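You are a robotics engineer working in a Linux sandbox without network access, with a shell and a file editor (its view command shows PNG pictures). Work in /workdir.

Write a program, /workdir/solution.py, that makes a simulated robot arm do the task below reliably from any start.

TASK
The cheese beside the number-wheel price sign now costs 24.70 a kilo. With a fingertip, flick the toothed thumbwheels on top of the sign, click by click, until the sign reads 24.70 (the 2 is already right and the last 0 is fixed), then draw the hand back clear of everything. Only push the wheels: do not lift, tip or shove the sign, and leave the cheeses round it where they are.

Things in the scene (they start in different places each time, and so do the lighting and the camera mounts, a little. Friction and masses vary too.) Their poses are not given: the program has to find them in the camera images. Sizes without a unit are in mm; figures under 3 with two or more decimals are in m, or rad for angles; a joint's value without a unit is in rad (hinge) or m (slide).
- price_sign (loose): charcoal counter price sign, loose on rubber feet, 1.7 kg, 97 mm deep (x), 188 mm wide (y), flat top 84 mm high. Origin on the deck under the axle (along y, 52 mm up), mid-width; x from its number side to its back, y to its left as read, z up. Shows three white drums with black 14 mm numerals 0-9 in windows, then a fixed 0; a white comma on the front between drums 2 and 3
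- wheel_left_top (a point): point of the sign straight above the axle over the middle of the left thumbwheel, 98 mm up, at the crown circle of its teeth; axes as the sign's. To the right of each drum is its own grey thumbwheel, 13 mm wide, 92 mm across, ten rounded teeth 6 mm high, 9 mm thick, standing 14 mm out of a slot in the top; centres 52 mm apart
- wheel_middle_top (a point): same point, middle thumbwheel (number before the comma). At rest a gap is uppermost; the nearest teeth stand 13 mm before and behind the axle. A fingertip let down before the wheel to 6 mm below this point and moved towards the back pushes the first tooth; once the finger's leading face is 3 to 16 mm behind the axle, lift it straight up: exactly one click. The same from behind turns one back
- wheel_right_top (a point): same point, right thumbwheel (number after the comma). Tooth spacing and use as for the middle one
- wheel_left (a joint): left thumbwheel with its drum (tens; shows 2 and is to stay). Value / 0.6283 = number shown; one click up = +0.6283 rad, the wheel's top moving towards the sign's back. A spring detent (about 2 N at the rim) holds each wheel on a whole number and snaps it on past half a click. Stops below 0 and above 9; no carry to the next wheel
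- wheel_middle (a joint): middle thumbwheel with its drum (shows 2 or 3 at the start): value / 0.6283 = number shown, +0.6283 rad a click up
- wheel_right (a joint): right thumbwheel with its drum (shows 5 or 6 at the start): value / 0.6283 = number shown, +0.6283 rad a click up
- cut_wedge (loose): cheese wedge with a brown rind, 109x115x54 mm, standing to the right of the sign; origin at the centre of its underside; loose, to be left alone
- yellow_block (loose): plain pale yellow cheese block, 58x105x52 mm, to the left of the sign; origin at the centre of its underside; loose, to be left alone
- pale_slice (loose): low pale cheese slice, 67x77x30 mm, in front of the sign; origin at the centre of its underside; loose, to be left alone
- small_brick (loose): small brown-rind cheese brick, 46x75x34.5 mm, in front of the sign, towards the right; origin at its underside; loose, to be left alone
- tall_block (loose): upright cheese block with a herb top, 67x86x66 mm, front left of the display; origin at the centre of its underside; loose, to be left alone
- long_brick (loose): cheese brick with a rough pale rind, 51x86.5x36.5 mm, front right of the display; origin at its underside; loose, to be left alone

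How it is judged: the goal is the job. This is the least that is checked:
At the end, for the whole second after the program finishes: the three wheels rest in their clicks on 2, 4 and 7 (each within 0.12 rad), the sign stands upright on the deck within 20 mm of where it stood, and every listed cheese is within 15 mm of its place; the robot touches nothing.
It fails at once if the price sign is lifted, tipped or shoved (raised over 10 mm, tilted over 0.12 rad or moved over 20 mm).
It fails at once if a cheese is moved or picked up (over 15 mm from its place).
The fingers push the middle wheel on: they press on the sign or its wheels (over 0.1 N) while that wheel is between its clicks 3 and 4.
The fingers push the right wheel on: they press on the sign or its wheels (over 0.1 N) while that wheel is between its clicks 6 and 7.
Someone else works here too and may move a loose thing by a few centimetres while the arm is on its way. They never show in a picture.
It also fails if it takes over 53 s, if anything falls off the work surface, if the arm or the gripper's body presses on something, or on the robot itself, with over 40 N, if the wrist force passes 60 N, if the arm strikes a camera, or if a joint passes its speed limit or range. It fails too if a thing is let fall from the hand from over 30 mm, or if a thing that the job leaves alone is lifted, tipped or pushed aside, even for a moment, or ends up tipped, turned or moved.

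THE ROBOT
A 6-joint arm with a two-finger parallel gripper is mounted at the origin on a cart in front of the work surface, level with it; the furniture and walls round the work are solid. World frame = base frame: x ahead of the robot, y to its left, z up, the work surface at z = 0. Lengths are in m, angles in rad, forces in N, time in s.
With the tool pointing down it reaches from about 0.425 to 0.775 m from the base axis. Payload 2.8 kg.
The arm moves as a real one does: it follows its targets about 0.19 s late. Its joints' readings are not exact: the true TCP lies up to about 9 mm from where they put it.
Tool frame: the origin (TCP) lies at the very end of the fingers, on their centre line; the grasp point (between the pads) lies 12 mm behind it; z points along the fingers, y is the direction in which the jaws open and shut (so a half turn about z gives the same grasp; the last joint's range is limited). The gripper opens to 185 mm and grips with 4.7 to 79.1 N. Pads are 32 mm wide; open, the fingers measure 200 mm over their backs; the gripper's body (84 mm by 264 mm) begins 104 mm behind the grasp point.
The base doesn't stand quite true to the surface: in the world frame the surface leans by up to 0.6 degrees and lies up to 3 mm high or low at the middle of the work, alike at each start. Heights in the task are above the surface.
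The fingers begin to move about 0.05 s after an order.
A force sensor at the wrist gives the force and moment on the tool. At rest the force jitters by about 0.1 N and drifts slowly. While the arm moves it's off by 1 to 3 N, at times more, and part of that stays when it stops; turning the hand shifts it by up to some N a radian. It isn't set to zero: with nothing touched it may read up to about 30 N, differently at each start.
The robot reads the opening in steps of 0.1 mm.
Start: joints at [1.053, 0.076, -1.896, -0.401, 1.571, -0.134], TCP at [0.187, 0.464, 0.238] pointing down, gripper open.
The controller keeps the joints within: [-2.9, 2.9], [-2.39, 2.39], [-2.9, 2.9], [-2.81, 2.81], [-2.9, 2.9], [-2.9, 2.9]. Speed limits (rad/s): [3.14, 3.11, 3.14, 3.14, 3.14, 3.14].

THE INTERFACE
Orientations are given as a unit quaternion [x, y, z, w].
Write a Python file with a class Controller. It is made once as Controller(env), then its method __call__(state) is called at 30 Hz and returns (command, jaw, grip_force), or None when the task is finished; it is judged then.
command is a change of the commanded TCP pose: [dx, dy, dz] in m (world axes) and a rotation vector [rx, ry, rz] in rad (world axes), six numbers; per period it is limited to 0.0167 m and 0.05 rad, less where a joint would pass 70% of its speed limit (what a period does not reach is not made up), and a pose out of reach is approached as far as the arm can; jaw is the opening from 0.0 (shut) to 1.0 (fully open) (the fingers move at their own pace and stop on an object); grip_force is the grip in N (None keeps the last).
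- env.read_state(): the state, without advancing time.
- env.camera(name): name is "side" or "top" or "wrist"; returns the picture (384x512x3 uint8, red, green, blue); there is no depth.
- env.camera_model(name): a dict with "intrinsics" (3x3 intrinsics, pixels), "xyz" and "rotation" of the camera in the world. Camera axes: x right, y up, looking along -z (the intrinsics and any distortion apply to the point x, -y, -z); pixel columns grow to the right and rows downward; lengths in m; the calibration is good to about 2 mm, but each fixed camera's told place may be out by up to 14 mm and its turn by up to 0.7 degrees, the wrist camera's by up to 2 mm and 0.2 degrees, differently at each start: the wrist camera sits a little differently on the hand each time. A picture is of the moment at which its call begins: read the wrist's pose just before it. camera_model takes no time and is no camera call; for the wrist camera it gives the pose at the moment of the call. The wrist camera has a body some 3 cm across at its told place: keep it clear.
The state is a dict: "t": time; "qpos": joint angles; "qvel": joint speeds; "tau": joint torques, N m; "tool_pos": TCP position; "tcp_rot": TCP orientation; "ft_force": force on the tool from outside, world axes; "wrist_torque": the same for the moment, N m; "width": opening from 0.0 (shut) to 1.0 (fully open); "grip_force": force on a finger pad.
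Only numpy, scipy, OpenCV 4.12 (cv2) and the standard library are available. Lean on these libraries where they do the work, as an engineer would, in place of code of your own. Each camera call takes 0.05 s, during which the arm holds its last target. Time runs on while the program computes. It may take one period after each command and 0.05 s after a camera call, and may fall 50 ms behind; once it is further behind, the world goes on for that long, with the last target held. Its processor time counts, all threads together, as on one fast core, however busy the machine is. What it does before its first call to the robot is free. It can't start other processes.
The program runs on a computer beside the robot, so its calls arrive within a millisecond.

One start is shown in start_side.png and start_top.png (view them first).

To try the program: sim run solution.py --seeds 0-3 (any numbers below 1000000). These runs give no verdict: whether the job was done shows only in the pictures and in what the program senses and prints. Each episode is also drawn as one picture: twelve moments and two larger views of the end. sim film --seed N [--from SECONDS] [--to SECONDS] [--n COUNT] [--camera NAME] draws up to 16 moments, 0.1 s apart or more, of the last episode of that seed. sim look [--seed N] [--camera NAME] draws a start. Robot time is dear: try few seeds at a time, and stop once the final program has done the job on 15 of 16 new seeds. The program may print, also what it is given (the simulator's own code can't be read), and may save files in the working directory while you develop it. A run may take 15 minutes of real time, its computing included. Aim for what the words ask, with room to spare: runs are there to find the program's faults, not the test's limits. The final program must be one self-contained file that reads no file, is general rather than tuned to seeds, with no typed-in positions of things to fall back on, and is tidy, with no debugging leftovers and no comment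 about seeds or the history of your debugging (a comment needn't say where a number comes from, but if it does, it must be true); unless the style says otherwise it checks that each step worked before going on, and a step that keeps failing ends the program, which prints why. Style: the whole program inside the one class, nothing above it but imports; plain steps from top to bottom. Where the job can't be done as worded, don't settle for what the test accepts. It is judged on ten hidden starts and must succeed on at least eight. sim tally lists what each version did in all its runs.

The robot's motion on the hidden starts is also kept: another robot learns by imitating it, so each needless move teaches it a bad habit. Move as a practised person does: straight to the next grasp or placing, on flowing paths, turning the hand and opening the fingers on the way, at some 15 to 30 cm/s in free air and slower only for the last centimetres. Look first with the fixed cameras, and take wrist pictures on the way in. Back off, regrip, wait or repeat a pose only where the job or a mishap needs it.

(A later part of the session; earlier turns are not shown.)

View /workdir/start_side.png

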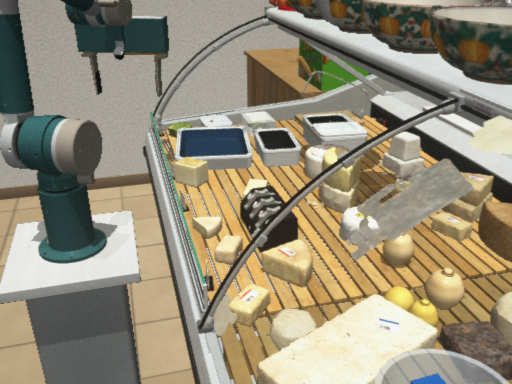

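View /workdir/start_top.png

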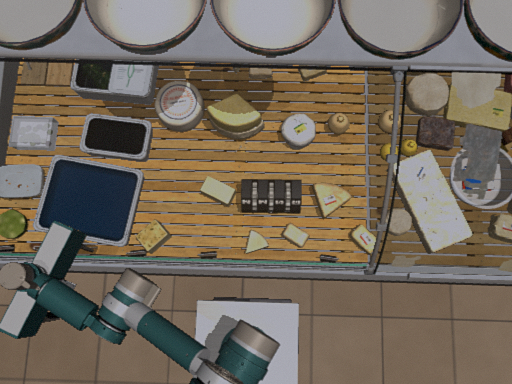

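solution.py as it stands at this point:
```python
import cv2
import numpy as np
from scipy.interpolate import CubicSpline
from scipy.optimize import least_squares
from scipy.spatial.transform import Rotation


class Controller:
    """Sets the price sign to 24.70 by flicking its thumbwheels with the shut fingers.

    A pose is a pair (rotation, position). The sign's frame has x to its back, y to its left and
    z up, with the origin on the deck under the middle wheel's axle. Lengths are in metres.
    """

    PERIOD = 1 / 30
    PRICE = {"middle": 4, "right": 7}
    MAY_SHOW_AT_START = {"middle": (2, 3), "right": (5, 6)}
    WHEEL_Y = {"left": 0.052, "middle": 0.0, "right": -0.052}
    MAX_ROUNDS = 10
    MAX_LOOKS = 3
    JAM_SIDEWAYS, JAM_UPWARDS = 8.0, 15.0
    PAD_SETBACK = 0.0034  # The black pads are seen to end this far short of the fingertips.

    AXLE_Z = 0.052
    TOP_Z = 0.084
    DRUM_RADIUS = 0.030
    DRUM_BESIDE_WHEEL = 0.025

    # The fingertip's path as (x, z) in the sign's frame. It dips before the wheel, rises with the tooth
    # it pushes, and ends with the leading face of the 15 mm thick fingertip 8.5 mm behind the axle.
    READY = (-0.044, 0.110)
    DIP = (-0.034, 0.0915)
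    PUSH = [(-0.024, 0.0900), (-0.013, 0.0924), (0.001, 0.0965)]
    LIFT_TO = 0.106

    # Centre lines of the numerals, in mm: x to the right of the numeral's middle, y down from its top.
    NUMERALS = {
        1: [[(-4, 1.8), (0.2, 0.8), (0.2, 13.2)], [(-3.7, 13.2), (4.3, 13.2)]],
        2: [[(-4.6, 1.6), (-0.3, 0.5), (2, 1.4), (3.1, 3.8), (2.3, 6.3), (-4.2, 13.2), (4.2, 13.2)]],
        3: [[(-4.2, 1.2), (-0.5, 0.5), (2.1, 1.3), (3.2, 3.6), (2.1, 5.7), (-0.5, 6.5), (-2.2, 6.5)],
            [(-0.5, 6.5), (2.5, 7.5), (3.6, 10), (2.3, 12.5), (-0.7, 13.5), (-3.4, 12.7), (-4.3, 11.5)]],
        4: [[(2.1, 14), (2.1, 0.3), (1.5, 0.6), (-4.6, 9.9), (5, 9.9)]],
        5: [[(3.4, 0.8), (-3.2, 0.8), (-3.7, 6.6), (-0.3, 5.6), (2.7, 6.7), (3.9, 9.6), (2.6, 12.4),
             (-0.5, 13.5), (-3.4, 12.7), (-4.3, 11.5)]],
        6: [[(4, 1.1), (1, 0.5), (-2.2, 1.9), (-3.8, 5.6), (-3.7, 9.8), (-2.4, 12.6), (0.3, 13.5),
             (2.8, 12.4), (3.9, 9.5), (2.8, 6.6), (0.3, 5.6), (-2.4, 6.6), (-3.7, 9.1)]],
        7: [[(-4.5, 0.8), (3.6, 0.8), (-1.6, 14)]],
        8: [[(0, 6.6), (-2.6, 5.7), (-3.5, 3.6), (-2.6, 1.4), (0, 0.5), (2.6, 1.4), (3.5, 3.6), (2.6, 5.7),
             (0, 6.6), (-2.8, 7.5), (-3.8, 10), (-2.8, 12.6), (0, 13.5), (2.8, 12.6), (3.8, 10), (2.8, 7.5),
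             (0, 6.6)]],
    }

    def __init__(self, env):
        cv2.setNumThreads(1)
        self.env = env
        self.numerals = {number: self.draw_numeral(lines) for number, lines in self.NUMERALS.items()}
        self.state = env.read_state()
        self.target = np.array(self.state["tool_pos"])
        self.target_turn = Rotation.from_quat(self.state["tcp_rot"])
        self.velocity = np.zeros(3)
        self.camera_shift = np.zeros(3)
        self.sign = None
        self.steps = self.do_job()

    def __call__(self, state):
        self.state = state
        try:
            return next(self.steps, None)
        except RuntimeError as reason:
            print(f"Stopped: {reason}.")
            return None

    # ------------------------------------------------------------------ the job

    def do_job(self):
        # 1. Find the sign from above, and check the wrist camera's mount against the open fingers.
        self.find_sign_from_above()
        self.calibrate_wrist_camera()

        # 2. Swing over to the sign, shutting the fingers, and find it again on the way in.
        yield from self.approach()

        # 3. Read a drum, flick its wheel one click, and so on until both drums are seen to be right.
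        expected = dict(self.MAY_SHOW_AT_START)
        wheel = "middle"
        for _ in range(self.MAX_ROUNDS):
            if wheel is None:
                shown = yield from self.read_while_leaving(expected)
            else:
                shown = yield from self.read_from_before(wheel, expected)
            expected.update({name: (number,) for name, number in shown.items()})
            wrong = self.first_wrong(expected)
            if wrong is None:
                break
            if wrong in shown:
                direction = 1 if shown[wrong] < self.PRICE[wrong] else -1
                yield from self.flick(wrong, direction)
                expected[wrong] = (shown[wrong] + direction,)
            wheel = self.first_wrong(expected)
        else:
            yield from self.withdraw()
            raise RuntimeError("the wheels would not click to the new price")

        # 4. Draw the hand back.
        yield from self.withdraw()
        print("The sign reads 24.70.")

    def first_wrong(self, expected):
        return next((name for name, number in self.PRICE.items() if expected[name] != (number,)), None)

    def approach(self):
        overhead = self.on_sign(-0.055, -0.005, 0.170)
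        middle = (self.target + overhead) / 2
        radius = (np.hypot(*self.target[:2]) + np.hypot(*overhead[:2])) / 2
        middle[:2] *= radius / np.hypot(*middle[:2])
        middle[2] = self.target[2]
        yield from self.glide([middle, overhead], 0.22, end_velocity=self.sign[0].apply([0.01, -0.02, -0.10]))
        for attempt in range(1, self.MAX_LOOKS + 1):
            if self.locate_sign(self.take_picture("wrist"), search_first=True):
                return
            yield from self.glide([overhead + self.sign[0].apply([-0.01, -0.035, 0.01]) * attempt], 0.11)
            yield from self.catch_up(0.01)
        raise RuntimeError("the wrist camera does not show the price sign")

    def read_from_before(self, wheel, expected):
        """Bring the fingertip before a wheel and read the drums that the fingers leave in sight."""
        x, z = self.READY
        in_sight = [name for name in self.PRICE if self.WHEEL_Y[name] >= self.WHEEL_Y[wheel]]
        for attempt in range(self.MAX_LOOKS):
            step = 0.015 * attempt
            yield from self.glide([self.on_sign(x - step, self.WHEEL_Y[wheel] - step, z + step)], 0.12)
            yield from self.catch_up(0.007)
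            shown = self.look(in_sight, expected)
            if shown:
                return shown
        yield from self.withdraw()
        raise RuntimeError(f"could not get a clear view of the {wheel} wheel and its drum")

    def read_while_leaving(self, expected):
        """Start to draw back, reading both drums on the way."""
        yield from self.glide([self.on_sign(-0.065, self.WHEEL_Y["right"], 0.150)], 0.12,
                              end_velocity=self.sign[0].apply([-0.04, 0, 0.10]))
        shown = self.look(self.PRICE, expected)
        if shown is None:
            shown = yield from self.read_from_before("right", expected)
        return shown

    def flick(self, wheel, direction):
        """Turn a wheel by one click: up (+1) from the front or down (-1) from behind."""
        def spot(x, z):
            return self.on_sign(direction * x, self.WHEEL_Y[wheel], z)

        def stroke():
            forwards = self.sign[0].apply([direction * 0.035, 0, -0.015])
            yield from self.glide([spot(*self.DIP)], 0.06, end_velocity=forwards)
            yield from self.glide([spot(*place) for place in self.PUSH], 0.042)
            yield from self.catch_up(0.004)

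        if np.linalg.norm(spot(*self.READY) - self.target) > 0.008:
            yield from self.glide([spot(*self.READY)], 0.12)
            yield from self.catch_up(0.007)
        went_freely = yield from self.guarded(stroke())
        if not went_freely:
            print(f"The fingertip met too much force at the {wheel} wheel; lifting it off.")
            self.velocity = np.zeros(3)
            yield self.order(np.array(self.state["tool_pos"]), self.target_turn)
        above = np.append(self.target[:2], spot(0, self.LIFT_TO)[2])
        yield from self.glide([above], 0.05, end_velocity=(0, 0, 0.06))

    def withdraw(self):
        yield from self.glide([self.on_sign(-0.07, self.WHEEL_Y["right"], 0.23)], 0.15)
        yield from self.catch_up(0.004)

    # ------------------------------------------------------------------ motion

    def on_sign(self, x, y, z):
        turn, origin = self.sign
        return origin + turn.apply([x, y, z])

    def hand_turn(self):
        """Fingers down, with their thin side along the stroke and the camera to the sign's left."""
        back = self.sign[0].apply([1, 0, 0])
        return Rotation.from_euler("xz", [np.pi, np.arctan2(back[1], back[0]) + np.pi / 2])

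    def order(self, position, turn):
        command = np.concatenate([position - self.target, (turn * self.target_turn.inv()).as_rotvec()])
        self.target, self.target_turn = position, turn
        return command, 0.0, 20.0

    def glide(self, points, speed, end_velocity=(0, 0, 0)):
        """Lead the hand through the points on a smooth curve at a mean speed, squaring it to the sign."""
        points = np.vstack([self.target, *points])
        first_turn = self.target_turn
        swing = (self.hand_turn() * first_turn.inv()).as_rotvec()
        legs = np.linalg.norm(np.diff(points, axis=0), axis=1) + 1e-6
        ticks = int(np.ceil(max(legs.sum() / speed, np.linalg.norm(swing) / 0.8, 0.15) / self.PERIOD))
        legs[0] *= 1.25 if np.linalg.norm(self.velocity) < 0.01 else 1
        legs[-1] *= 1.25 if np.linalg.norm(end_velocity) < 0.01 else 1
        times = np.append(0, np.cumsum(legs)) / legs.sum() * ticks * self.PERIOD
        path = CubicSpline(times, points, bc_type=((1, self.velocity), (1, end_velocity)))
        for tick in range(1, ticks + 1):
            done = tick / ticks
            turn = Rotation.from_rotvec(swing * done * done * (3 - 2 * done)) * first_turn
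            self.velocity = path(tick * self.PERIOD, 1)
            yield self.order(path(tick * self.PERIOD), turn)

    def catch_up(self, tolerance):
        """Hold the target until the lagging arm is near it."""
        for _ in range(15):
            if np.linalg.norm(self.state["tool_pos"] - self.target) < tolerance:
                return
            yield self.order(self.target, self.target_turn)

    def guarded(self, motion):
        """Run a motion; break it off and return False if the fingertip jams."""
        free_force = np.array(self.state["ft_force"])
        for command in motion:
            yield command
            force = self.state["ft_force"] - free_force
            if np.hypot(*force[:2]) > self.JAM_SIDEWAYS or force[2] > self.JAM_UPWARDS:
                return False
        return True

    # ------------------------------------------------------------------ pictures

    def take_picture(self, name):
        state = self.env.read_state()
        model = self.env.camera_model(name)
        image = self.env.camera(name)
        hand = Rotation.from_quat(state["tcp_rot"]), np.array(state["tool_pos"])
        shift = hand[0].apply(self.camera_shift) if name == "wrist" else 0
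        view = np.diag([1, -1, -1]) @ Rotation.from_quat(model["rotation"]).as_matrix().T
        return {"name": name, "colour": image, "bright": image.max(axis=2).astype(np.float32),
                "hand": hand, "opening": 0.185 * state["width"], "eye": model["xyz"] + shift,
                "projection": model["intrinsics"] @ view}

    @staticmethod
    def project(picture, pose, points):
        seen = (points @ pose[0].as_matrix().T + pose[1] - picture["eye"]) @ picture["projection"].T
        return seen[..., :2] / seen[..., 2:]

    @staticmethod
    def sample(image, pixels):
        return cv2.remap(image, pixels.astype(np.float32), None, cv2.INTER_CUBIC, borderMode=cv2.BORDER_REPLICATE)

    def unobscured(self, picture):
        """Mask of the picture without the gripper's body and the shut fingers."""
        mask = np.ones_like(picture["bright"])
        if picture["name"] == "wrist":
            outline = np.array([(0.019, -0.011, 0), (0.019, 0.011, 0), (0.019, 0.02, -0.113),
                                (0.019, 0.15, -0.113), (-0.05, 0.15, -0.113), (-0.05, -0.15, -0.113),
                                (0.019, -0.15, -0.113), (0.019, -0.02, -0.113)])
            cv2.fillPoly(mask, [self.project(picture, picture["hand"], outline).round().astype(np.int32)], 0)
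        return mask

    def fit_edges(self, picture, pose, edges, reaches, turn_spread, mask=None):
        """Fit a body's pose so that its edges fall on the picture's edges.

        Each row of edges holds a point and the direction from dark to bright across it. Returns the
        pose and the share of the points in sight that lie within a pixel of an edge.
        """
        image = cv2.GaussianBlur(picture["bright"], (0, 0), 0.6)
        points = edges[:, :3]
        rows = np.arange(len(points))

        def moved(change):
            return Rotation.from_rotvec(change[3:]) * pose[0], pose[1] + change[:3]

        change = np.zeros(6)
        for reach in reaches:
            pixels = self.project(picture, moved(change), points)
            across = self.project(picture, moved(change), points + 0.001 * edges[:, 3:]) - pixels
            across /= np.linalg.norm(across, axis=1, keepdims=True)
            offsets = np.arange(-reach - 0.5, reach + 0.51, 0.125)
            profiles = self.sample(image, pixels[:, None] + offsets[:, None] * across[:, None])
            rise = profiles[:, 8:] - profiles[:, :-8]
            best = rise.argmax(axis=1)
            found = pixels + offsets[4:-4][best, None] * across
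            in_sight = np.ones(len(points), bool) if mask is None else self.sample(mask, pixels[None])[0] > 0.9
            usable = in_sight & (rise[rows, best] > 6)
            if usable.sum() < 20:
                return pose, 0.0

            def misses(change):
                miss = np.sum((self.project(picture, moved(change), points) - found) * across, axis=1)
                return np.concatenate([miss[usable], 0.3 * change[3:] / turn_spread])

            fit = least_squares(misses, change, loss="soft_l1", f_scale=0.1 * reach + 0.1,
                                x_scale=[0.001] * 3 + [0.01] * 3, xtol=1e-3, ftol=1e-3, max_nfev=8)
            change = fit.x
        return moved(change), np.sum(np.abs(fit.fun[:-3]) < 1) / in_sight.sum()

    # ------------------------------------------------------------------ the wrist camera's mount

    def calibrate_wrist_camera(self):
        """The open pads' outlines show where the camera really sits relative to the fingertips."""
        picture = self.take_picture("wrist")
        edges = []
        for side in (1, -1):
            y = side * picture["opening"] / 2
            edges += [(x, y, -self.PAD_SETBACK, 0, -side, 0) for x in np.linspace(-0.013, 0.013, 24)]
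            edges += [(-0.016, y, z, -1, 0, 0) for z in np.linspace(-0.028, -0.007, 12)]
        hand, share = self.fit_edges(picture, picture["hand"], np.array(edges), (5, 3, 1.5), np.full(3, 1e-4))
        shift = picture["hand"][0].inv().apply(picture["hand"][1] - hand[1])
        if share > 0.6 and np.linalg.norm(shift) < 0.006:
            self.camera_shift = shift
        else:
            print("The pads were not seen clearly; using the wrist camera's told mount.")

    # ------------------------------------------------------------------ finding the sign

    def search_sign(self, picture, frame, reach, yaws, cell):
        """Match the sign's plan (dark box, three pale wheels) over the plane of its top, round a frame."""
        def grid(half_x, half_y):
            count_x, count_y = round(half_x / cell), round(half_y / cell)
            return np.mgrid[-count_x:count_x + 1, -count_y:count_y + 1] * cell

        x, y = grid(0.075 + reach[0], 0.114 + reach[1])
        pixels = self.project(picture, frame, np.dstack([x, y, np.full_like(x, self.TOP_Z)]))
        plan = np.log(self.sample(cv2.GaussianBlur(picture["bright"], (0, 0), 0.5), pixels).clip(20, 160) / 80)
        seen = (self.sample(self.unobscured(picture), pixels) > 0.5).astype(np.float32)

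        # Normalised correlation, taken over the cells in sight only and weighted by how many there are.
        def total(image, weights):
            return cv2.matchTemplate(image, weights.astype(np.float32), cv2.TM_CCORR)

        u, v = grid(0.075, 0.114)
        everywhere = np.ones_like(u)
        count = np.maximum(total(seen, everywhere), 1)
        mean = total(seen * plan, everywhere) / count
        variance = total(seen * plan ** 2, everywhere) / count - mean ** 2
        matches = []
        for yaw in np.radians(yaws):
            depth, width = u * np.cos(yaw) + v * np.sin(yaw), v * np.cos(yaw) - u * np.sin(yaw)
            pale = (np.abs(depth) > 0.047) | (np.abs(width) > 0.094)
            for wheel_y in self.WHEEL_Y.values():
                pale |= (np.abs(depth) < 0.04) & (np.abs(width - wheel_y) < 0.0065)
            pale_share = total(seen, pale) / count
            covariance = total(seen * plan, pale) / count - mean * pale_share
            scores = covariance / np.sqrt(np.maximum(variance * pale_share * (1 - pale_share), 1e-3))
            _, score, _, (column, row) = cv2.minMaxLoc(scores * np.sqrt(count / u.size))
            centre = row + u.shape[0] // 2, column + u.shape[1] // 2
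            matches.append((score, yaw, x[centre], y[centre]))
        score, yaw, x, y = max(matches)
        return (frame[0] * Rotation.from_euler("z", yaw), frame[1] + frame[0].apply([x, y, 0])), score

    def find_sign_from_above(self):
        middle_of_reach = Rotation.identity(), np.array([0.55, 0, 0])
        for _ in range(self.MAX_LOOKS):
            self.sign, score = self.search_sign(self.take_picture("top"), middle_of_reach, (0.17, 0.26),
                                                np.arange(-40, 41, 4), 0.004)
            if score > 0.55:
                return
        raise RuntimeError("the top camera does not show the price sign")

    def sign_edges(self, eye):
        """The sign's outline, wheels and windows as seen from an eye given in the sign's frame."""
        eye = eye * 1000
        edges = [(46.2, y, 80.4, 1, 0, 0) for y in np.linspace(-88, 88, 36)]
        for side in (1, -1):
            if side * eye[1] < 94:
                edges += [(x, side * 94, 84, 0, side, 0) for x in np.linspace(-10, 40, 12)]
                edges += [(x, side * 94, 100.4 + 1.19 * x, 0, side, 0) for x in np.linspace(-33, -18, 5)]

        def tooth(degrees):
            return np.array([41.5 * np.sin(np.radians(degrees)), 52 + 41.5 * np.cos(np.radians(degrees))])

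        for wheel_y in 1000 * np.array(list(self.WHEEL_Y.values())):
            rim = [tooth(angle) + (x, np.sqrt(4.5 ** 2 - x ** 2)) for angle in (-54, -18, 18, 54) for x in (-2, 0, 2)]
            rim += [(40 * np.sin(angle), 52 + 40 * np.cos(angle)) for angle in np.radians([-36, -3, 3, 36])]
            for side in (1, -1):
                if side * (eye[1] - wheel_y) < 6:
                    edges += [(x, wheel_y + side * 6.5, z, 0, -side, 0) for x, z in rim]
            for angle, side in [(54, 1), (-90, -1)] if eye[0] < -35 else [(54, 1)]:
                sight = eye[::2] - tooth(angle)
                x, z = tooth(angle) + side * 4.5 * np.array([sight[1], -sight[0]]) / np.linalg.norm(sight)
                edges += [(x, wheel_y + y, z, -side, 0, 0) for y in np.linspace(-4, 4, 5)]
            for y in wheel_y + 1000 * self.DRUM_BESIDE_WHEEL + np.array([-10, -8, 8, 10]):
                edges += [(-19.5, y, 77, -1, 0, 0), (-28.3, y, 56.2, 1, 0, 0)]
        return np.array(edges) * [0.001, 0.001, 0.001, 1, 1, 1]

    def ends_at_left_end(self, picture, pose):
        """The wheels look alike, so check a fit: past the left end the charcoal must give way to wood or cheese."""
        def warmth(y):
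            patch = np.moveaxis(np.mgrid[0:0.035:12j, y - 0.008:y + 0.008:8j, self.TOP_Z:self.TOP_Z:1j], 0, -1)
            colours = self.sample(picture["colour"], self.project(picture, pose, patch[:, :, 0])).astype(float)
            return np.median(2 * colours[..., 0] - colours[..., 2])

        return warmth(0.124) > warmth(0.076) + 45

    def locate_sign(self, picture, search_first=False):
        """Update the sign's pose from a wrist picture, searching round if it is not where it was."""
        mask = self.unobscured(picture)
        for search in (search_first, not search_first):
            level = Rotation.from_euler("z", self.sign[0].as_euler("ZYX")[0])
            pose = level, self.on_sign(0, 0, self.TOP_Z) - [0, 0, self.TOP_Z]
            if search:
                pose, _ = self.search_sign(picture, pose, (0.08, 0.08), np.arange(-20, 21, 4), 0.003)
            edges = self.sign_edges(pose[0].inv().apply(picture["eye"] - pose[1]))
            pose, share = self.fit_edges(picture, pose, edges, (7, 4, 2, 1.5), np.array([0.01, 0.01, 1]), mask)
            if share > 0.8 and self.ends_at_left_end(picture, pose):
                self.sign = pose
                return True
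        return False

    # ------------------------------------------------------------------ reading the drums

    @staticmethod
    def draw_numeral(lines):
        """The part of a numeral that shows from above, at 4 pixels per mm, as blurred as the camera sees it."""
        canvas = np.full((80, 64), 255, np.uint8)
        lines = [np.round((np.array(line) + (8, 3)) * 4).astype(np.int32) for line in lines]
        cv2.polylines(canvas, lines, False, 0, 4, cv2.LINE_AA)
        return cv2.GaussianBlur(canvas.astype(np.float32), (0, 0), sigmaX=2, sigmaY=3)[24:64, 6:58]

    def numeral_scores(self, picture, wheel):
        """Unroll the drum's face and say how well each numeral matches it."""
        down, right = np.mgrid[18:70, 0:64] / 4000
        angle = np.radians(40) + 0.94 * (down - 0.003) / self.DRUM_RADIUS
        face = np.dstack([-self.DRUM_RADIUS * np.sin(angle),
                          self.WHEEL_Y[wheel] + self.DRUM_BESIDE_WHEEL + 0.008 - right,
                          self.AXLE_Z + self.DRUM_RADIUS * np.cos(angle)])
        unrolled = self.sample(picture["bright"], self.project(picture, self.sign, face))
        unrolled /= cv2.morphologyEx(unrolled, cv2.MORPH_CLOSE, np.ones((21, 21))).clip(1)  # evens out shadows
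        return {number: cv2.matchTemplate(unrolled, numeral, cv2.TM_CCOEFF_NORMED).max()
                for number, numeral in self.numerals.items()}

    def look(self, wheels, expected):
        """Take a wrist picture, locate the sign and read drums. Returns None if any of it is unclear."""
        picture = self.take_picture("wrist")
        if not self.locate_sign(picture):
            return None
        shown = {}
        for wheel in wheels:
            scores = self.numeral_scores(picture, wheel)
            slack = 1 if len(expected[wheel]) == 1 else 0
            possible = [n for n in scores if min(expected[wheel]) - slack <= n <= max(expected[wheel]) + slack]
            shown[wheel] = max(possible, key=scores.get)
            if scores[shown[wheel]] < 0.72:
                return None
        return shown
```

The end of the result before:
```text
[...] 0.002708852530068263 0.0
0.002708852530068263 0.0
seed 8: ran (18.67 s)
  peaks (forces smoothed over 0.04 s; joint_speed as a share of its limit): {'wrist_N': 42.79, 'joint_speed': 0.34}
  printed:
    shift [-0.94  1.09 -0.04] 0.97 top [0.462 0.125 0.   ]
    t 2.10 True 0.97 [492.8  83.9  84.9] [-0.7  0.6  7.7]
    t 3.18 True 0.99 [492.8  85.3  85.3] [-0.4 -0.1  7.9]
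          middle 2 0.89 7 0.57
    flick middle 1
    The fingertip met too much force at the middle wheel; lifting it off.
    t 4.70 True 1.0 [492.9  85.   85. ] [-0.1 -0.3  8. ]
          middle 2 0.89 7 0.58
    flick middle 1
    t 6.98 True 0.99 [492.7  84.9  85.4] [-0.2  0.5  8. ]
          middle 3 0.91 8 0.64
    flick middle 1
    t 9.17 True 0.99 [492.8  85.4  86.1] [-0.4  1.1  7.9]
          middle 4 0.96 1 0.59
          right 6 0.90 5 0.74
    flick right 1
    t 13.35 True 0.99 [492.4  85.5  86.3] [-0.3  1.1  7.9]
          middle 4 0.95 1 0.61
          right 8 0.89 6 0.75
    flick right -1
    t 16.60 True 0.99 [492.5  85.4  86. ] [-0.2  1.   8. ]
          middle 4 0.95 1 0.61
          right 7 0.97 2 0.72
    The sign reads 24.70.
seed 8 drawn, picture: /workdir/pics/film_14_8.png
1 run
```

```bash
cd /workdir; python3 - <<'E'
s=open('solution.py').read()
def rep(a,b):
    global s
    assert s.count(a)==1,a
    s=s.replace(a,b)
rep("# The black pads are seen to end this far short of the fingertips.","# from the visible end of the black pads to the fingertips")
rep("JAM_UPWARDS = 8.0, 15.0","JAM_UPWARDS = 8.0, 15.0  # N")
rep('''as seen from an eye given in the sign's frame."""\n''','''as seen from an eye given in the sign's frame.

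        The shape is written out in mm and returned in metres, as rows for fit_edges.
        """\n''')
rep('print("The sign reads 24.70.")','print("Done: the middle and right drums read 4 and 7.")')
rep("    def approach(self):\n",'    def approach(self):\n        """Sweep round the base to above the sign and find it with the wrist camera while coming down."""\n')
rep("        expected = dict(self.MAY","        #    Once no flick seems left (wheel is None), the last reading is taken on the way out.\n        expected = dict(self.MAY")
rep("        origin + turn" if False else "def ends_at_left_end(","def left_end_confirmed(")
rep("self.ends_at_left_end(","self.left_end_confirmed(")
open('solution.py','w').write(s)
E
cat solution.py; sim run solution.py --seeds 100-107
```

```text
import cv2
import numpy as np
from scipy.interpolate import CubicSpline
from scipy.optimize import least_squares
from scipy.spatial.transform import Rotation


class Controller:
    """Sets the price sign to 24.70 by flicking its thumbwheels with the shut fingers.

    A pose is a pair (rotation, position). The sign's frame has x to its back, y to its left and
    z up, with the origin on the deck under the middle wheel's axle. Lengths are in metres.
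    """

    PERIOD = 1 / 30
    PRICE = {"middle": 4, "right": 7}
    MAY_SHOW_AT_START = {"middle": (2, 3), "right": (5, 6)}
    WHEEL_Y = {"left": 0.052, "middle": 0.0, "right": -0.052}
    MAX_ROUNDS = 10
    MAX_LOOKS = 3
    JAM_SIDEWAYS, JAM_UPWARDS = 8.0, 15.0  # N
    PAD_SETBACK = 0.0034  # from the visible end of the black pads to the fingertips

    AXLE_Z = 0.052
    TOP_Z = 0.084
    DRUM_RADIUS = 0.030
    DRUM_BESIDE_WHEEL = 0.025

    # The fingertip's path as (x, z) in the sign's frame. It dips before the wheel, rises with the tooth
    # it pushes, and ends with the leading face of the 15 mm thick fingertip 8.5 mm behind the axle.
    READY = (-0.044, 0.110)
    DIP = (-0.034, 0.0915)
    PUSH = [(-0.024, 0.0900), (-0.013, 0.0924), (0.001, 0.0965)]
    LIFT_TO = 0.106

    # Centre lines of the numerals, in mm: x to the right of the numeral's middle, y down from its top.
    NUMERALS = {
        1: [[(-4, 1.8), (0.2, 0.8), (0.2, 13.2)], [(-3.7, 13.2), (4.3, 13.2)]],
        2: [[(-4.6, 1.6), (-0.3, 0.5), (2, 1.4), (3.1, 3.8), (2.3, 6.3), (-4.2, 13.2), (4.2, 13.2)]],
        3: [[(-4.2, 1.2), (-0.5, 0.5), (2.1, 1.3), (3.2, 3.6), (2.1, 5.7), (-0.5, 6.5), (-2.2, 6.5)],
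            [(-0.5, 6.5), (2.5, 7.5), (3.6, 10), (2.3, 12.5), (-0.7, 13.5), (-3.4, 12.7), (-4.3, 11.5)]],
        4: [[(2.1, 14), (2.1, 0.3), (1.5, 0.6), (-4.6, 9.9), (5, 9.9)]],
        5: [[(3.4, 0.8), (-3.2, 0.8), (-3.7, 6.6), (-0.3, 5.6), (2.7, 6.7), (3.9, 9.6), (2.6, 12.4),
             (-0.5, 13.5), (-3.4, 12.7), (-4.3, 11.5)]],
        6: [[(4, 1.1), (1, 0.5), (-2.2, 1.9), (-3.8, 5.6), (-3.7, 9.8), (-2.4, 12.6), (0.3, 13.5),
             (2.8, 12.4), (3.9, 9.5), (2.8, 6.6), (0.3, 5.6), (-2.4, 6.6), (-3.7, 9.1)]],
        7: [[(-4.5, 0.8), (3.6, 0.8), (-1.6, 14)]],
        8: [[(0, 6.6), (-2.6, 5.7), (-3.5, 3.6), (-2.6, 1.4), (0, 0.5), (2.6, 1.4), (3.5, 3.6), (2.6, 5.7),
             (0, 6.6), (-2.8, 7.5), (-3.8, 10), (-2.8, 12.6), (0, 13.5), (2.8, 12.6), (3.8, 10), (2.8, 7.5),
             (0, 6.6)]],
    }

    def __init__(self, env):
        cv2.setNumThreads(1)
        self.env = env
        self.numerals = {number: self.draw_numeral(lines) for number, lines in self.NUMERALS.items()}
        self.state = env.read_state()
        self.target = np.array(self.state["tool_pos"])
        self.target_turn = Rotation.from_quat(self.state["tcp_rot"])
        self.velocity = np.zeros(3)
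        self.camera_shift = np.zeros(3)
        self.sign = None
        self.steps = self.do_job()

    def __call__(self, state):
        self.state = state
        try:
            return next(self.steps, None)
        except RuntimeError as reason:
            print(f"Stopped: {reason}.")
            return None

    # ------------------------------------------------------------------ the job

    def do_job(self):
        # 1. Find the sign from above, and check the wrist camera's mount against the open fingers.
        self.find_sign_from_above()
        self.calibrate_wrist_camera()

        # 2. Swing over to the sign, shutting the fingers, and find it again on the way in.
        yield from self.approach()

        # 3. Read a drum, flick its wheel one click, and so on until both drums are seen to be right.
        #    Once no flick seems left (wheel is None), the last reading is taken on the way out.
        expected = dict(self.MAY_SHOW_AT_START)
        wheel = "middle"
        for _ in range(self.MAX_ROUNDS):
            if wheel is None:
                shown = yield from self.read_while_leaving(expected)
            else:
                shown = yield from self.read_from_before(wheel, expected)
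            expected.update({name: (number,) for name, number in shown.items()})
            wrong = self.first_wrong(expected)
            if wrong is None:
                break
            if wrong in shown:
                direction = 1 if shown[wrong] < self.PRICE[wrong] else -1
                yield from self.flick(wrong, direction)
                expected[wrong] = (shown[wrong] + direction,)
            wheel = self.first_wrong(expected)
        else:
            yield from self.withdraw()
            raise RuntimeError("the wheels would not click to the new price")

        # 4. Draw the hand back.
        yield from self.withdraw()
        print("Done: the middle and right drums read 4 and 7.")

    def first_wrong(self, expected):
        return next((name for name, number in self.PRICE.items() if expected[name] != (number,)), None)

    def approach(self):
        """Sweep round the base to above the sign and find it with the wrist camera while coming down."""
        overhead = self.on_sign(-0.055, -0.005, 0.170)
        middle = (self.target + overhead) / 2
        radius = (np.hypot(*self.target[:2]) + np.hypot(*overhead[:2])) / 2
        middle[:2] *= radius / np.hypot(*middle[:2])
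        middle[2] = self.target[2]
        yield from self.glide([middle, overhead], 0.22, end_velocity=self.sign[0].apply([0.01, -0.02, -0.10]))
        for attempt in range(1, self.MAX_LOOKS + 1):
            if self.locate_sign(self.take_picture("wrist"), search_first=True):
                return
            yield from self.glide([overhead + self.sign[0].apply([-0.01, -0.035, 0.01]) * attempt], 0.11)
            yield from self.catch_up(0.01)
        raise RuntimeError("the wrist camera does not show the price sign")

    def read_from_before(self, wheel, expected):
        """Bring the fingertip before a wheel and read the drums that the fingers leave in sight."""
        x, z = self.READY
        in_sight = [name for name in self.PRICE if self.WHEEL_Y[name] >= self.WHEEL_Y[wheel]]
        for attempt in range(self.MAX_LOOKS):
            step = 0.015 * attempt
            yield from self.glide([self.on_sign(x - step, self.WHEEL_Y[wheel] - step, z + step)], 0.12)
            yield from self.catch_up(0.007)
            shown = self.look(in_sight, expected)
            if shown:
                return shown
        yield from self.withdraw()
        raise RuntimeError(f"could not get a clear view of the {wheel} wheel and its drum")

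    def read_while_leaving(self, expected):
        """Start to draw back, reading both drums on the way."""
        yield from self.glide([self.on_sign(-0.065, self.WHEEL_Y["right"], 0.150)], 0.12,
                              end_velocity=self.sign[0].apply([-0.04, 0, 0.10]))
        shown = self.look(self.PRICE, expected)
        if shown is None:
            shown = yield from self.read_from_before("right", expected)
        return shown

    def flick(self, wheel, direction):
        """Turn a wheel by one click: up (+1) from the front or down (-1) from behind."""
        def spot(x, z):
            return self.on_sign(direction * x, self.WHEEL_Y[wheel], z)

        def stroke():
            forwards = self.sign[0].apply([direction * 0.035, 0, -0.015])
            yield from self.glide([spot(*self.DIP)], 0.06, end_velocity=forwards)
            yield from self.glide([spot(*place) for place in self.PUSH], 0.042)
            yield from self.catch_up(0.004)

        if np.linalg.norm(spot(*self.READY) - self.target) > 0.008:
            yield from self.glide([spot(*self.READY)], 0.12)
            yield from self.catch_up(0.007)
        went_freely = yield from self.guarded(stroke())
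        if not went_freely:
            print(f"The fingertip met too much force at the {wheel} wheel; lifting it off.")
            self.velocity = np.zeros(3)
            yield self.order(np.array(self.state["tool_pos"]), self.target_turn)
        above = np.append(self.target[:2], spot(0, self.LIFT_TO)[2])
        yield from self.glide([above], 0.05, end_velocity=(0, 0, 0.06))

    def withdraw(self):
        yield from self.glide([self.on_sign(-0.07, self.WHEEL_Y["right"], 0.23)], 0.15)
        yield from self.catch_up(0.004)

    # ------------------------------------------------------------------ motion

    def on_sign(self, x, y, z):
        turn, origin = self.sign
        return origin + turn.apply([x, y, z])

    def hand_turn(self):
        """Fingers down, with their thin side along the stroke and the camera to the sign's left."""
        back = self.sign[0].apply([1, 0, 0])
        return Rotation.from_euler("xz", [np.pi, np.arctan2(back[1], back[0]) + np.pi / 2])

    def order(self, position, turn):
        command = np.concatenate([position - self.target, (turn * self.target_turn.inv()).as_rotvec()])
        self.target, self.target_turn = position, turn
        return command, 0.0, 20.0

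    def glide(self, points, speed, end_velocity=(0, 0, 0)):
        """Lead the hand through the points on a smooth curve at a mean speed, squaring it to the sign."""
        points = np.vstack([self.target, *points])
        first_turn = self.target_turn
        swing = (self.hand_turn() * first_turn.inv()).as_rotvec()
        legs = np.linalg.norm(np.diff(points, axis=0), axis=1) + 1e-6
        ticks = int(np.ceil(max(legs.sum() / speed, np.linalg.norm(swing) / 0.8, 0.15) / self.PERIOD))
        legs[0] *= 1.25 if np.linalg.norm(self.velocity) < 0.01 else 1
        legs[-1] *= 1.25 if np.linalg.norm(end_velocity) < 0.01 else 1
        times = np.append(0, np.cumsum(legs)) / legs.sum() * ticks * self.PERIOD
        path = CubicSpline(times, points, bc_type=((1, self.velocity), (1, end_velocity)))
        for tick in range(1, ticks + 1):
            done = tick / ticks
            turn = Rotation.from_rotvec(swing * done * done * (3 - 2 * done)) * first_turn
            self.velocity = path(tick * self.PERIOD, 1)
            yield self.order(path(tick * self.PERIOD), turn)

    def catch_up(self, tolerance):
        """Hold the target until the lagging arm is near it."""
        for _ in range(15):
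            if np.linalg.norm(self.state["tool_pos"] - self.target) < tolerance:
                return
            yield self.order(self.target, self.target_turn)

    def guarded(self, motion):
        """Run a motion; break it off and return False if the fingertip jams."""
        free_force = np.array(self.state["ft_force"])
        for command in motion:
            yield command
            force = self.state["ft_force"] - free_force
            if np.hypot(*force[:2]) > self.JAM_SIDEWAYS or force[2] > self.JAM_UPWARDS:
                return False
        return True

    # ------------------------------------------------------------------ pictures

    def take_picture(self, name):
        state = self.env.read_state()
        model = self.env.camera_model(name)
        image = self.env.camera(name)
        hand = Rotation.from_quat(state["tcp_rot"]), np.array(state["tool_pos"])
        shift = hand[0].apply(self.camera_shift) if name == "wrist" else 0
        view = np.diag([1, -1, -1]) @ Rotation.from_quat(model["rotation"]).as_matrix().T
        return {"name": name, "colour": image, "bright": image.max(axis=2).astype(np.float32),
                "hand": hand, "opening": 0.185 * state["width"], "eye": model["xyz"] + shift,
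                "projection": model["intrinsics"] @ view}

    @staticmethod
    def project(picture, pose, points):
        seen = (points @ pose[0].as_matrix().T + pose[1] - picture["eye"]) @ picture["projection"].T
        return seen[..., :2] / seen[..., 2:]

    @staticmethod
    def sample(image, pixels):
        return cv2.remap(image, pixels.astype(np.float32), None, cv2.INTER_CUBIC, borderMode=cv2.BORDER_REPLICATE)

    def unobscured(self, picture):
        """Mask of the picture without the gripper's body and the shut fingers."""
        mask = np.ones_like(picture["bright"])
        if picture["name"] == "wrist":
            outline = np.array([(0.019, -0.011, 0), (0.019, 0.011, 0), (0.019, 0.02, -0.113),
                                (0.019, 0.15, -0.113), (-0.05, 0.15, -0.113), (-0.05, -0.15, -0.113),
                                (0.019, -0.15, -0.113), (0.019, -0.02, -0.113)])
            cv2.fillPoly(mask, [self.project(picture, picture["hand"], outline).round().astype(np.int32)], 0)
        return mask

    def fit_edges(self, picture, pose, edges, reaches, turn_spread, mask=None):
        """Fit a body's pose so that its edges fall on the picture's edges.

        Each row of edges holds a point and the direction from dark to bright across it. Returns the
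        pose and the share of the points in sight that lie within a pixel of an edge.
        """
        image = cv2.GaussianBlur(picture["bright"], (0, 0), 0.6)
        points = edges[:, :3]
        rows = np.arange(len(points))

        def moved(change):
            return Rotation.from_rotvec(change[3:]) * pose[0], pose[1] + change[:3]

        change = np.zeros(6)
        for reach in reaches:
            pixels = self.project(picture, moved(change), points)
            across = self.project(picture, moved(change), points + 0.001 * edges[:, 3:]) - pixels
            across /= np.linalg.norm(across, axis=1, keepdims=True)
            offsets = np.arange(-reach - 0.5, reach + 0.51, 0.125)
            profiles = self.sample(image, pixels[:, None] + offsets[:, None] * across[:, None])
            rise = profiles[:, 8:] - profiles[:, :-8]
            best = rise.argmax(axis=1)
            found = pixels + offsets[4:-4][best, None] * across
            in_sight = np.ones(len(points), bool) if mask is None else self.sample(mask, pixels[None])[0] > 0.9
            usable = in_sight & (rise[rows, best] > 6)
            if usable.sum() < 20:
                return pose, 0.0

            def misses(change):
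                miss = np.sum((self.project(picture, moved(change), points) - found) * across, axis=1)
                return np.concatenate([miss[usable], 0.3 * change[3:] / turn_spread])

            fit = least_squares(misses, change, loss="soft_l1", f_scale=0.1 * reach + 0.1,
                                x_scale=[0.001] * 3 + [0.01] * 3, xtol=1e-3, ftol=1e-3, max_nfev=8)
            change = fit.x
        return moved(change), np.sum(np.abs(fit.fun[:-3]) < 1) / in_sight.sum()

    # ------------------------------------------------------------------ the wrist camera's mount

    def calibrate_wrist_camera(self):
        """The open pads' outlines show where the camera really sits relative to the fingertips."""
        picture = self.take_picture("wrist")
        edges = []
        for side in (1, -1):
            y = side * picture["opening"] / 2
            edges += [(x, y, -self.PAD_SETBACK, 0, -side, 0) for x in np.linspace(-0.013, 0.013, 24)]
            edges += [(-0.016, y, z, -1, 0, 0) for z in np.linspace(-0.028, -0.007, 12)]
        hand, share = self.fit_edges(picture, picture["hand"], np.array(edges), (5, 3, 1.5), np.full(3, 1e-4))
        shift = picture["hand"][0].inv().apply(picture["hand"][1] - hand[1])
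        if share > 0.6 and np.linalg.norm(shift) < 0.006:
            self.camera_shift = shift
        else:
            print("The pads were not seen clearly; using the wrist camera's told mount.")

    # ------------------------------------------------------------------ finding the sign

    def search_sign(self, picture, frame, reach, yaws, cell):
        """Match the sign's plan (dark box, three pale wheels) over the plane of its top, round a frame."""
        def grid(half_x, half_y):
            count_x, count_y = round(half_x / cell), round(half_y / cell)
            return np.mgrid[-count_x:count_x + 1, -count_y:count_y + 1] * cell

        x, y = grid(0.075 + reach[0], 0.114 + reach[1])
        pixels = self.project(picture, frame, np.dstack([x, y, np.full_like(x, self.TOP_Z)]))
        plan = np.log(self.sample(cv2.GaussianBlur(picture["bright"], (0, 0), 0.5), pixels).clip(20, 160) / 80)
        seen = (self.sample(self.unobscured(picture), pixels) > 0.5).astype(np.float32)

        # Normalised correlation, taken over the cells in sight only and weighted by how many there are.
        def total(image, weights):
            return cv2.matchTemplate(image, weights.astype(np.float32), cv2.TM_CCORR)

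        u, v = grid(0.075, 0.114)
        everywhere = np.ones_like(u)
        count = np.maximum(total(seen, everywhere), 1)
        mean = total(seen * plan, everywhere) / count
        variance = total(seen * plan ** 2, everywhere) / count - mean ** 2
        matches = []
        for yaw in np.radians(yaws):
            depth, width = u * np.cos(yaw) + v * np.sin(yaw), v * np.cos(yaw) - u * np.sin(yaw)
            pale = (np.abs(depth) > 0.047) | (np.abs(width) > 0.094)
            for wheel_y in self.WHEEL_Y.values():
                pale |= (np.abs(depth) < 0.04) & (np.abs(width - wheel_y) < 0.0065)
            pale_share = total(seen, pale) / count
            covariance = total(seen * plan, pale) / count - mean * pale_share
            scores = covariance / np.sqrt(np.maximum(variance * pale_share * (1 - pale_share), 1e-3))
            _, score, _, (column, row) = cv2.minMaxLoc(scores * np.sqrt(count / u.size))
            centre = row + u.shape[0] // 2, column + u.shape[1] // 2
            matches.append((score, yaw, x[centre], y[centre]))
        score, yaw, x, y = max(matches)
        return (frame[0] * Rotation.from_euler("z", yaw), frame[1] + frame[0].apply([x, y, 0])), score

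    def find_sign_from_above(self):
        middle_of_reach = Rotation.identity(), np.array([0.55, 0, 0])
        for _ in range(self.MAX_LOOKS):
            self.sign, score = self.search_sign(self.take_picture("top"), middle_of_reach, (0.17, 0.26),
                                                np.arange(-40, 41, 4), 0.004)
            if score > 0.55:
                return
        raise RuntimeError("the top camera does not show the price sign")

    def sign_edges(self, eye):
        """The sign's outline, wheels and windows as seen from an eye given in the sign's frame.

        The shape is written out in mm and returned in metres, as rows for fit_edges.
        """
        eye = eye * 1000
        edges = [(46.2, y, 80.4, 1, 0, 0) for y in np.linspace(-88, 88, 36)]
        for side in (1, -1):
            if side * eye[1] < 94:
                edges += [(x, side * 94, 84, 0, side, 0) for x in np.linspace(-10, 40, 12)]
                edges += [(x, side * 94, 100.4 + 1.19 * x, 0, side, 0) for x in np.linspace(-33, -18, 5)]

        def tooth(degrees):
            return np.array([41.5 * np.sin(np.radians(degrees)), 52 + 41.5 * np.cos(np.radians(degrees))])

        for wheel_y in 1000 * np.array(list(self.WHEEL_Y.values())):
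            rim = [tooth(angle) + (x, np.sqrt(4.5 ** 2 - x ** 2)) for angle in (-54, -18, 18, 54) for x in (-2, 0, 2)]
            rim += [(40 * np.sin(angle), 52 + 40 * np.cos(angle)) for angle in np.radians([-36, -3, 3, 36])]
            for side in (1, -1):
                if side * (eye[1] - wheel_y) < 6:
                    edges += [(x, wheel_y + side * 6.5, z, 0, -side, 0) for x, z in rim]
            for angle, side in [(54, 1), (-90, -1)] if eye[0] < -35 else [(54, 1)]:
                sight = eye[::2] - tooth(angle)
                x, z = tooth(angle) + side * 4.5 * np.array([sight[1], -sight[0]]) / np.linalg.norm(sight)
                edges += [(x, wheel_y + y, z, -side, 0, 0) for y in np.linspace(-4, 4, 5)]
            for y in wheel_y + 1000 * self.DRUM_BESIDE_WHEEL + np.array([-10, -8, 8, 10]):
                edges += [(-19.5, y, 77, -1, 0, 0), (-28.3, y, 56.2, 1, 0, 0)]
        return np.array(edges) * [0.001, 0.001, 0.001, 1, 1, 1]

    def left_end_confirmed(self, picture, pose):
        """The wheels look alike, so check a fit: past the left end the charcoal must give way to wood or cheese."""
        def warmth(y):
            patch = np.moveaxis(np.mgrid[0:0.035:12j, y - 0.008:y + 0.008:8j, self.TOP_Z:self.TOP_Z:1j], 0, -1)
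            colours = self.sample(picture["colour"], self.project(picture, pose, patch[:, :, 0])).astype(float)
            return np.median(2 * colours[..., 0] - colours[..., 2])

        return warmth(0.124) > warmth(0.076) + 45

    def locate_sign(self, picture, search_first=False):
        """Update the sign's pose from a wrist picture, searching round if it is not where it was."""
        mask = self.unobscured(picture)
        for search in (search_first, not search_first):
            level = Rotation.from_euler("z", self.sign[0].as_euler("ZYX")[0])
            pose = level, self.on_sign(0, 0, self.TOP_Z) - [0, 0, self.TOP_Z]
            if search:
                pose, _ = self.search_sign(picture, pose, (0.08, 0.08), np.arange(-20, 21, 4), 0.003)
            edges = self.sign_edges(pose[0].inv().apply(picture["eye"] - pose[1]))
            pose, share = self.fit_edges(picture, pose, edges, (7, 4, 2, 1.5), np.array([0.01, 0.01, 1]), mask)
            if share > 0.8 and self.left_end_confirmed(picture, pose):
                self.sign = pose
                return True
        return False

    # ------------------------------------------------------------------ reading the drums

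    @staticmethod
    def draw_numeral(lines):
        """The part of a numeral that shows from above, at 4 pixels per mm, as blurred as the camera sees it."""
        canvas = np.full((80, 64), 255, np.uint8)
        lines = [np.round((np.array(line) + (8, 3)) * 4).astype(np.int32) for line in lines]
        cv2.polylines(canvas, lines, False, 0, 4, cv2.LINE_AA)
        return cv2.GaussianBlur(canvas.astype(np.float32), (0, 0), sigmaX=2, sigmaY=3)[24:64, 6:58]

    def numeral_scores(self, picture, wheel):
        """Unroll the drum's face and say how well each numeral matches it."""
        down, right = np.mgrid[18:70, 0:64] / 4000
        angle = np.radians(40) + 0.94 * (down - 0.003) / self.DRUM_RADIUS
        face = np.dstack([-self.DRUM_RADIUS * np.sin(angle),
                          self.WHEEL_Y[wheel] + self.DRUM_BESIDE_WHEEL + 0.008 - right,
                          self.AXLE_Z + self.DRUM_RADIUS * np.cos(angle)])
        unrolled = self.sample(picture["bright"], self.project(picture, self.sign, face))
        unrolled /= cv2.morphologyEx(unrolled, cv2.MORPH_CLOSE, np.ones((21, 21))).clip(1)  # evens out shadows
        return {number: cv2.matchTemplate(unrolled, numeral, cv2.TM_CCOEFF_NORMED).max()
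                for number, numeral in self.numerals.items()}

    def look(self, wheels, expected):
        """Take a wrist picture, locate the sign and read drums. Returns None if any of it is unclear."""
        picture = self.take_picture("wrist")
        if not self.locate_sign(picture):
            return None
        shown = {}
        for wheel in wheels:
            scores = self.numeral_scores(picture, wheel)
            slack = 1 if len(expected[wheel]) == 1 else 0
            possible = [n for n in scores if min(expected[wheel]) - slack <= n <= max(expected[wheel]) + slack]
            shown[wheel] = max(possible, key=scores.get)
            if scores[shown[wheel]] < 0.72:
                return None
        return shown
seed 100: ran (10.27 s)
  peaks (forces smoothed over 0.04 s; joint_speed as a share of its limit): {'wrist_N': 7.17, 'joint_speed': 0.25}
  printed:
    Done: the middle and right drums read 4 and 7.
seed 101: ran (14.1 s)
  peaks (forces smoothed over 0.04 s; joint_speed as a share of its limit): {'wrist_N': 8.28, 'joint_speed': 0.28}
  printed:
    Done: the middle and right drums read 4 and 7.
seed 102: ran (11.72 s)
  peaks (forces smoothed over 0.04 s; joint_speed as a share of its limit): {'wrist_N': 6.95, 'joint_speed': 0.3}
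  printed:
    Done: the middle and right drums read 4 and 7.
seed 103: ran (12.05 s)
  peaks (forces smoothed over 0.04 s; joint_speed as a share of its limit): {'wrist_N': 5.2, 'joint_speed': 0.31}
  printed:
    Done: the middle and right drums read 4 and 7.
seed 104: ran (11.58 s)
  peaks (forces smoothed over 0.04 s; joint_speed as a share of its limit): {'wrist_N': 7.76, 'joint_speed': 0.32}
  printed:
    Done: the middle and right drums read 4 and 7.
seed 105: ran (11.72 s)
  peaks (forces smoothed over 0.04 s; joint_speed as a share of its limit): {'wrist_N': 5.97, 'joint_speed': 0.28}
  printed:
    Done: the middle and right drums read 4 and 7.
seed 106: ran (9.87 s)
  peaks (forces smoothed over 0.04 s; joint_speed as a share of its limit): {'wrist_N': 6.37, 'joint_speed': 0.32}
  printed:
    Done: the middle and right drums read 4 and 7.
seed 107: ran (14.17 s)
  peaks (forces smoothed over 0.04 s; joint_speed as a share of its limit): {'wrist_N': 5.61, 'joint_speed': 0.33}
  printed:
    Done: the middle and right drums read 4 and 7.
seed 100 drawn, picture: /workdir/pics/film_22_100.png
seed 101 drawn, picture: /workdir/pics/film_22_101.png
seed 102 drawn, picture: /workdir/pics/film_22_102.png
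seed 103 drawn, picture: /workdir/pics/film_22_103.png
seed 104 drawn, picture: /workdir/pics/film_22_104.png
seed 105 drawn, picture: /workdir/pics/film_22_105.png
seed 106 drawn, picture: /workdir/pics/film_22_106.png
seed 107 drawn, picture: /workdir/pics/film_22_107.png
8 run
```

```bash
cd /workdir; sim run solution.py --seeds 108-115 | grep -v drawn; sim tally | tail -4; python3 - <<'E'
import cv2,glob,numpy as np
T=[]
for s in range(100,116):
    im=cv2.imread(glob.glob('pics/film_*_%d.png'%s)[0])[745:945,290:450]
    im=cv2.resize(cv2.rotate(im,cv2.ROTATE_90_COUNTERCLOCKWISE),None,fx=2.2,fy=2.2,interpolation=cv2.INTER_CUBIC)
    cv2.putText(im,str(s),(5,25),0,.8,(0,0,255),2); T.append(im)
cv2.imwrite('dev/a.png',np.vstack([np.hstack(T[i:i+4]) for i in range(0,16,4)]))
E
```

View /workdir/dev/a.png

```text
seed 108: ran (14.1 s)
  peaks (forces smoothed over 0.04 s; joint_speed as a share of its limit): {'wrist_N': 6.59, 'joint_speed': 0.26}
  printed:
    Done: the middle and right drums read 4 and 7.
seed 109: ran (11.65 s)
  peaks (forces smoothed over 0.04 s; joint_speed as a share of its limit): {'wrist_N': 6.9, 'joint_speed': 0.28}
  printed:
    Done: the middle and right drums read 4 and 7.
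seed 110: ran (12.12 s)
  peaks (forces smoothed over 0.04 s; joint_speed as a share of its limit): {'wrist_N': 7.2, 'joint_speed': 0.32}
  printed:
    Done: the middle and right drums read 4 and 7.
seed 111: ran (14.27 s)
  peaks (forces smoothed over 0.04 s; joint_speed as a share of its limit): {'wrist_N': 5.88, 'joint_speed': 0.26}
  printed:
    Done: the middle and right drums read 4 and 7.
seed 112: ran (14.1 s)
  peaks (forces smoothed over 0.04 s; joint_speed as a share of its limit): {'wrist_N': 6.64, 'joint_speed': 0.29}
  printed:
    Done: the middle and right drums read 4 and 7.
seed 113: ran (10.1 s)
  peaks (forces smoothed over 0.04 s; joint_speed as a share of its limit): {'wrist_N': 6.3, 'joint_speed': 0.3}
  printed:
    Done: the middle and right drums read 4 and 7.
seed 114: ran (12.22 s)
  peaks (forces smoothed over 0.04 s; joint_speed as a share of its limit): {'wrist_N': 6.59, 'joint_speed': 0.26}
  printed:
    Done: the middle and right drums read 4 and 7.
seed 115: ran (14.1 s)
  peaks (forces smoothed over 0.04 s; joint_speed as a share of its limit): {'wrist_N': 7.22, 'joint_speed': 0.26}
  printed:
    Done: the middle and right drums read 4 and 7.
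8 run
version 4, dev/t.py: 4 runs, on seeds 2-5; peak wrist force 14 N, highest fall 0 mm, largest shift of a thing to be left alone 1 mm
version 5, dev/t.py: 4 runs, on seeds 6-9; peak wrist force 6 N, highest fall 0 mm, largest shift of a thing to be left alone 1 mm
version 6, dev/t.py: 1 runs, on seeds 8; peak wrist force 43 N, highest fall 0 mm, largest shift of a thing to be left alone 0 mm
version 7, solution.py as it stands: 16 runs, on seeds 100-115; peak wrist force 8 N, highest fall 0 mm, largest shift of a thing to be left alone 1 mm
```

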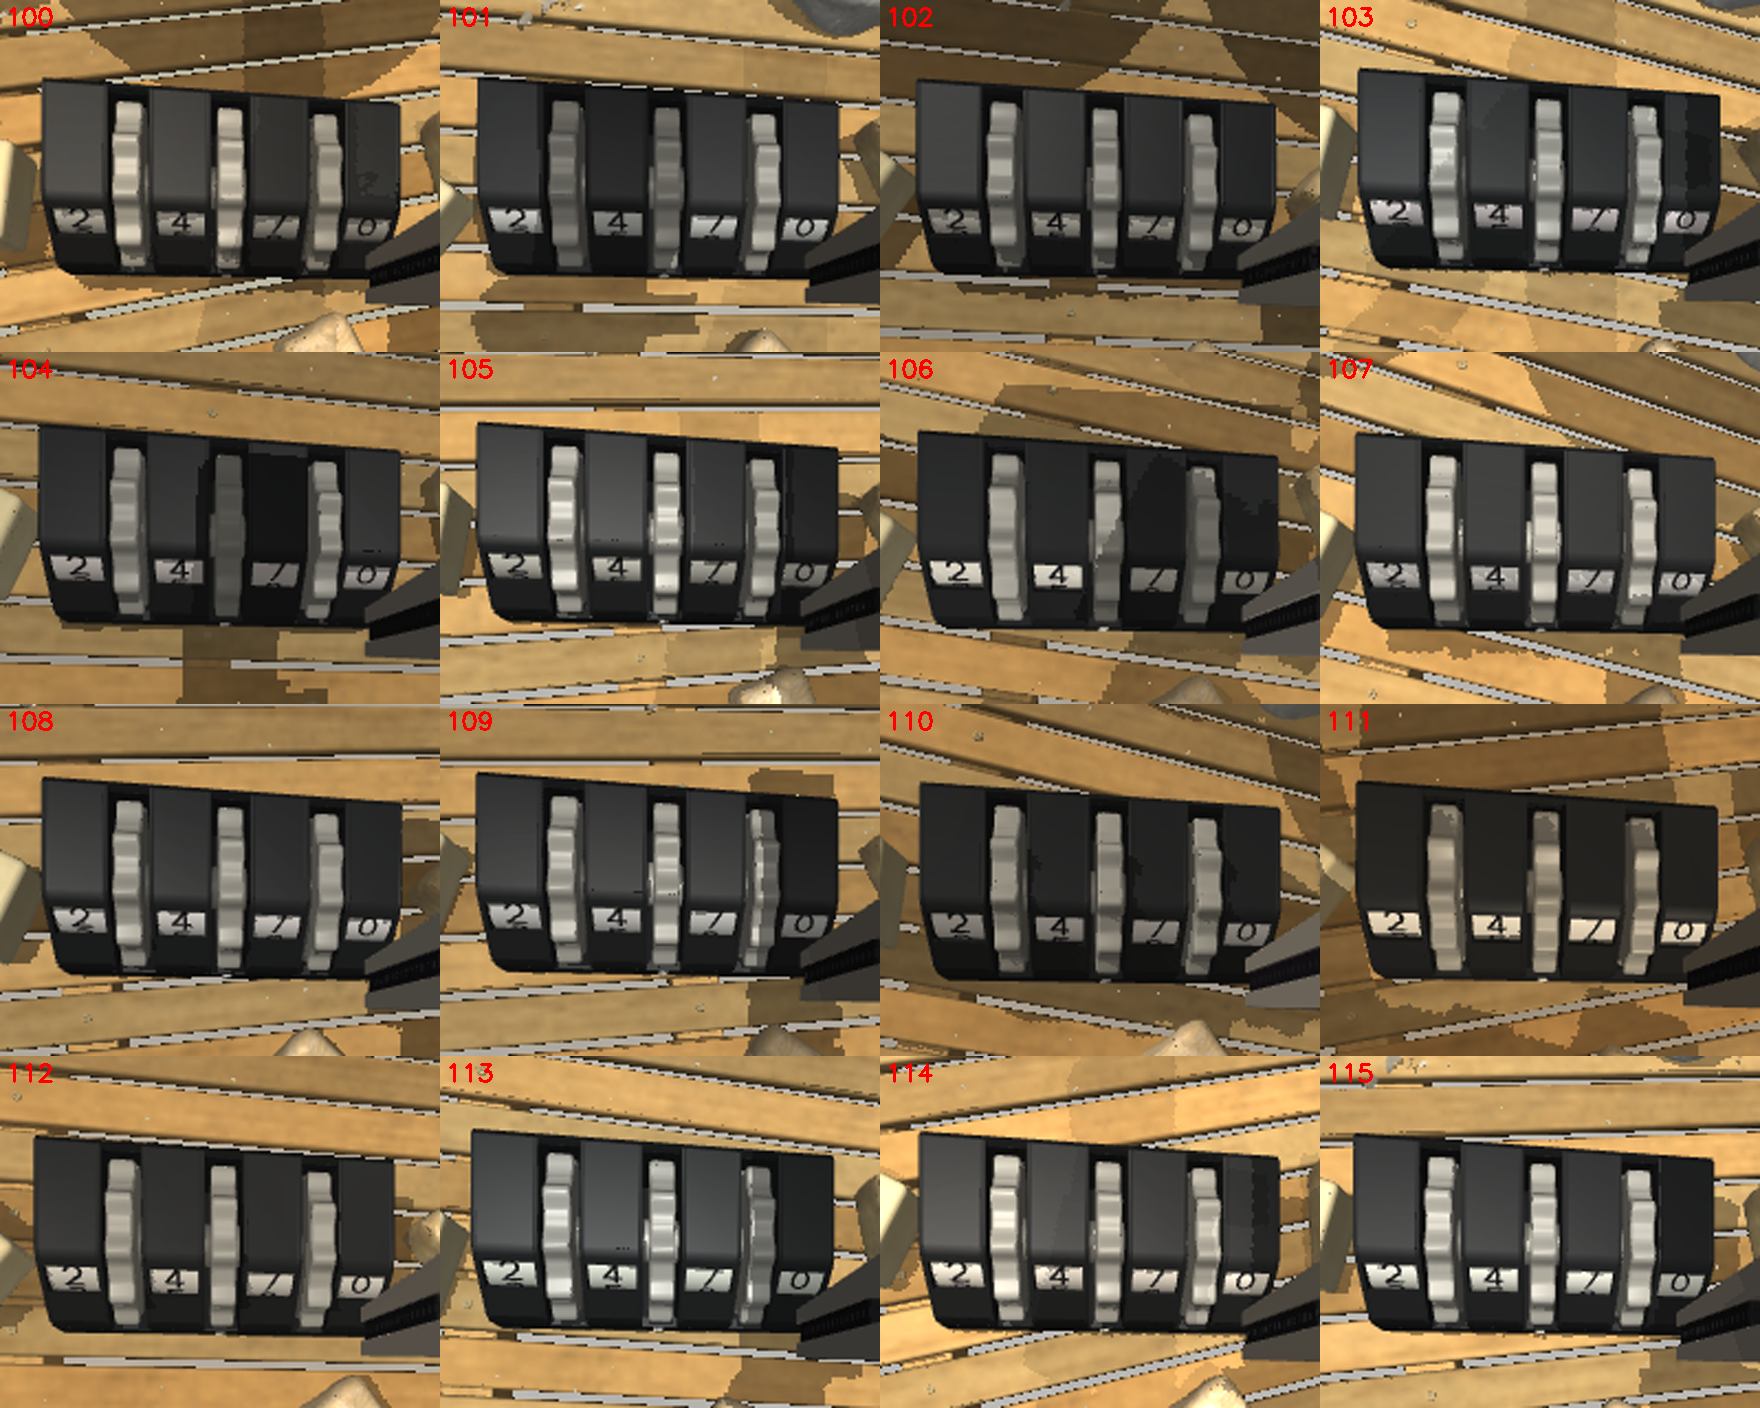

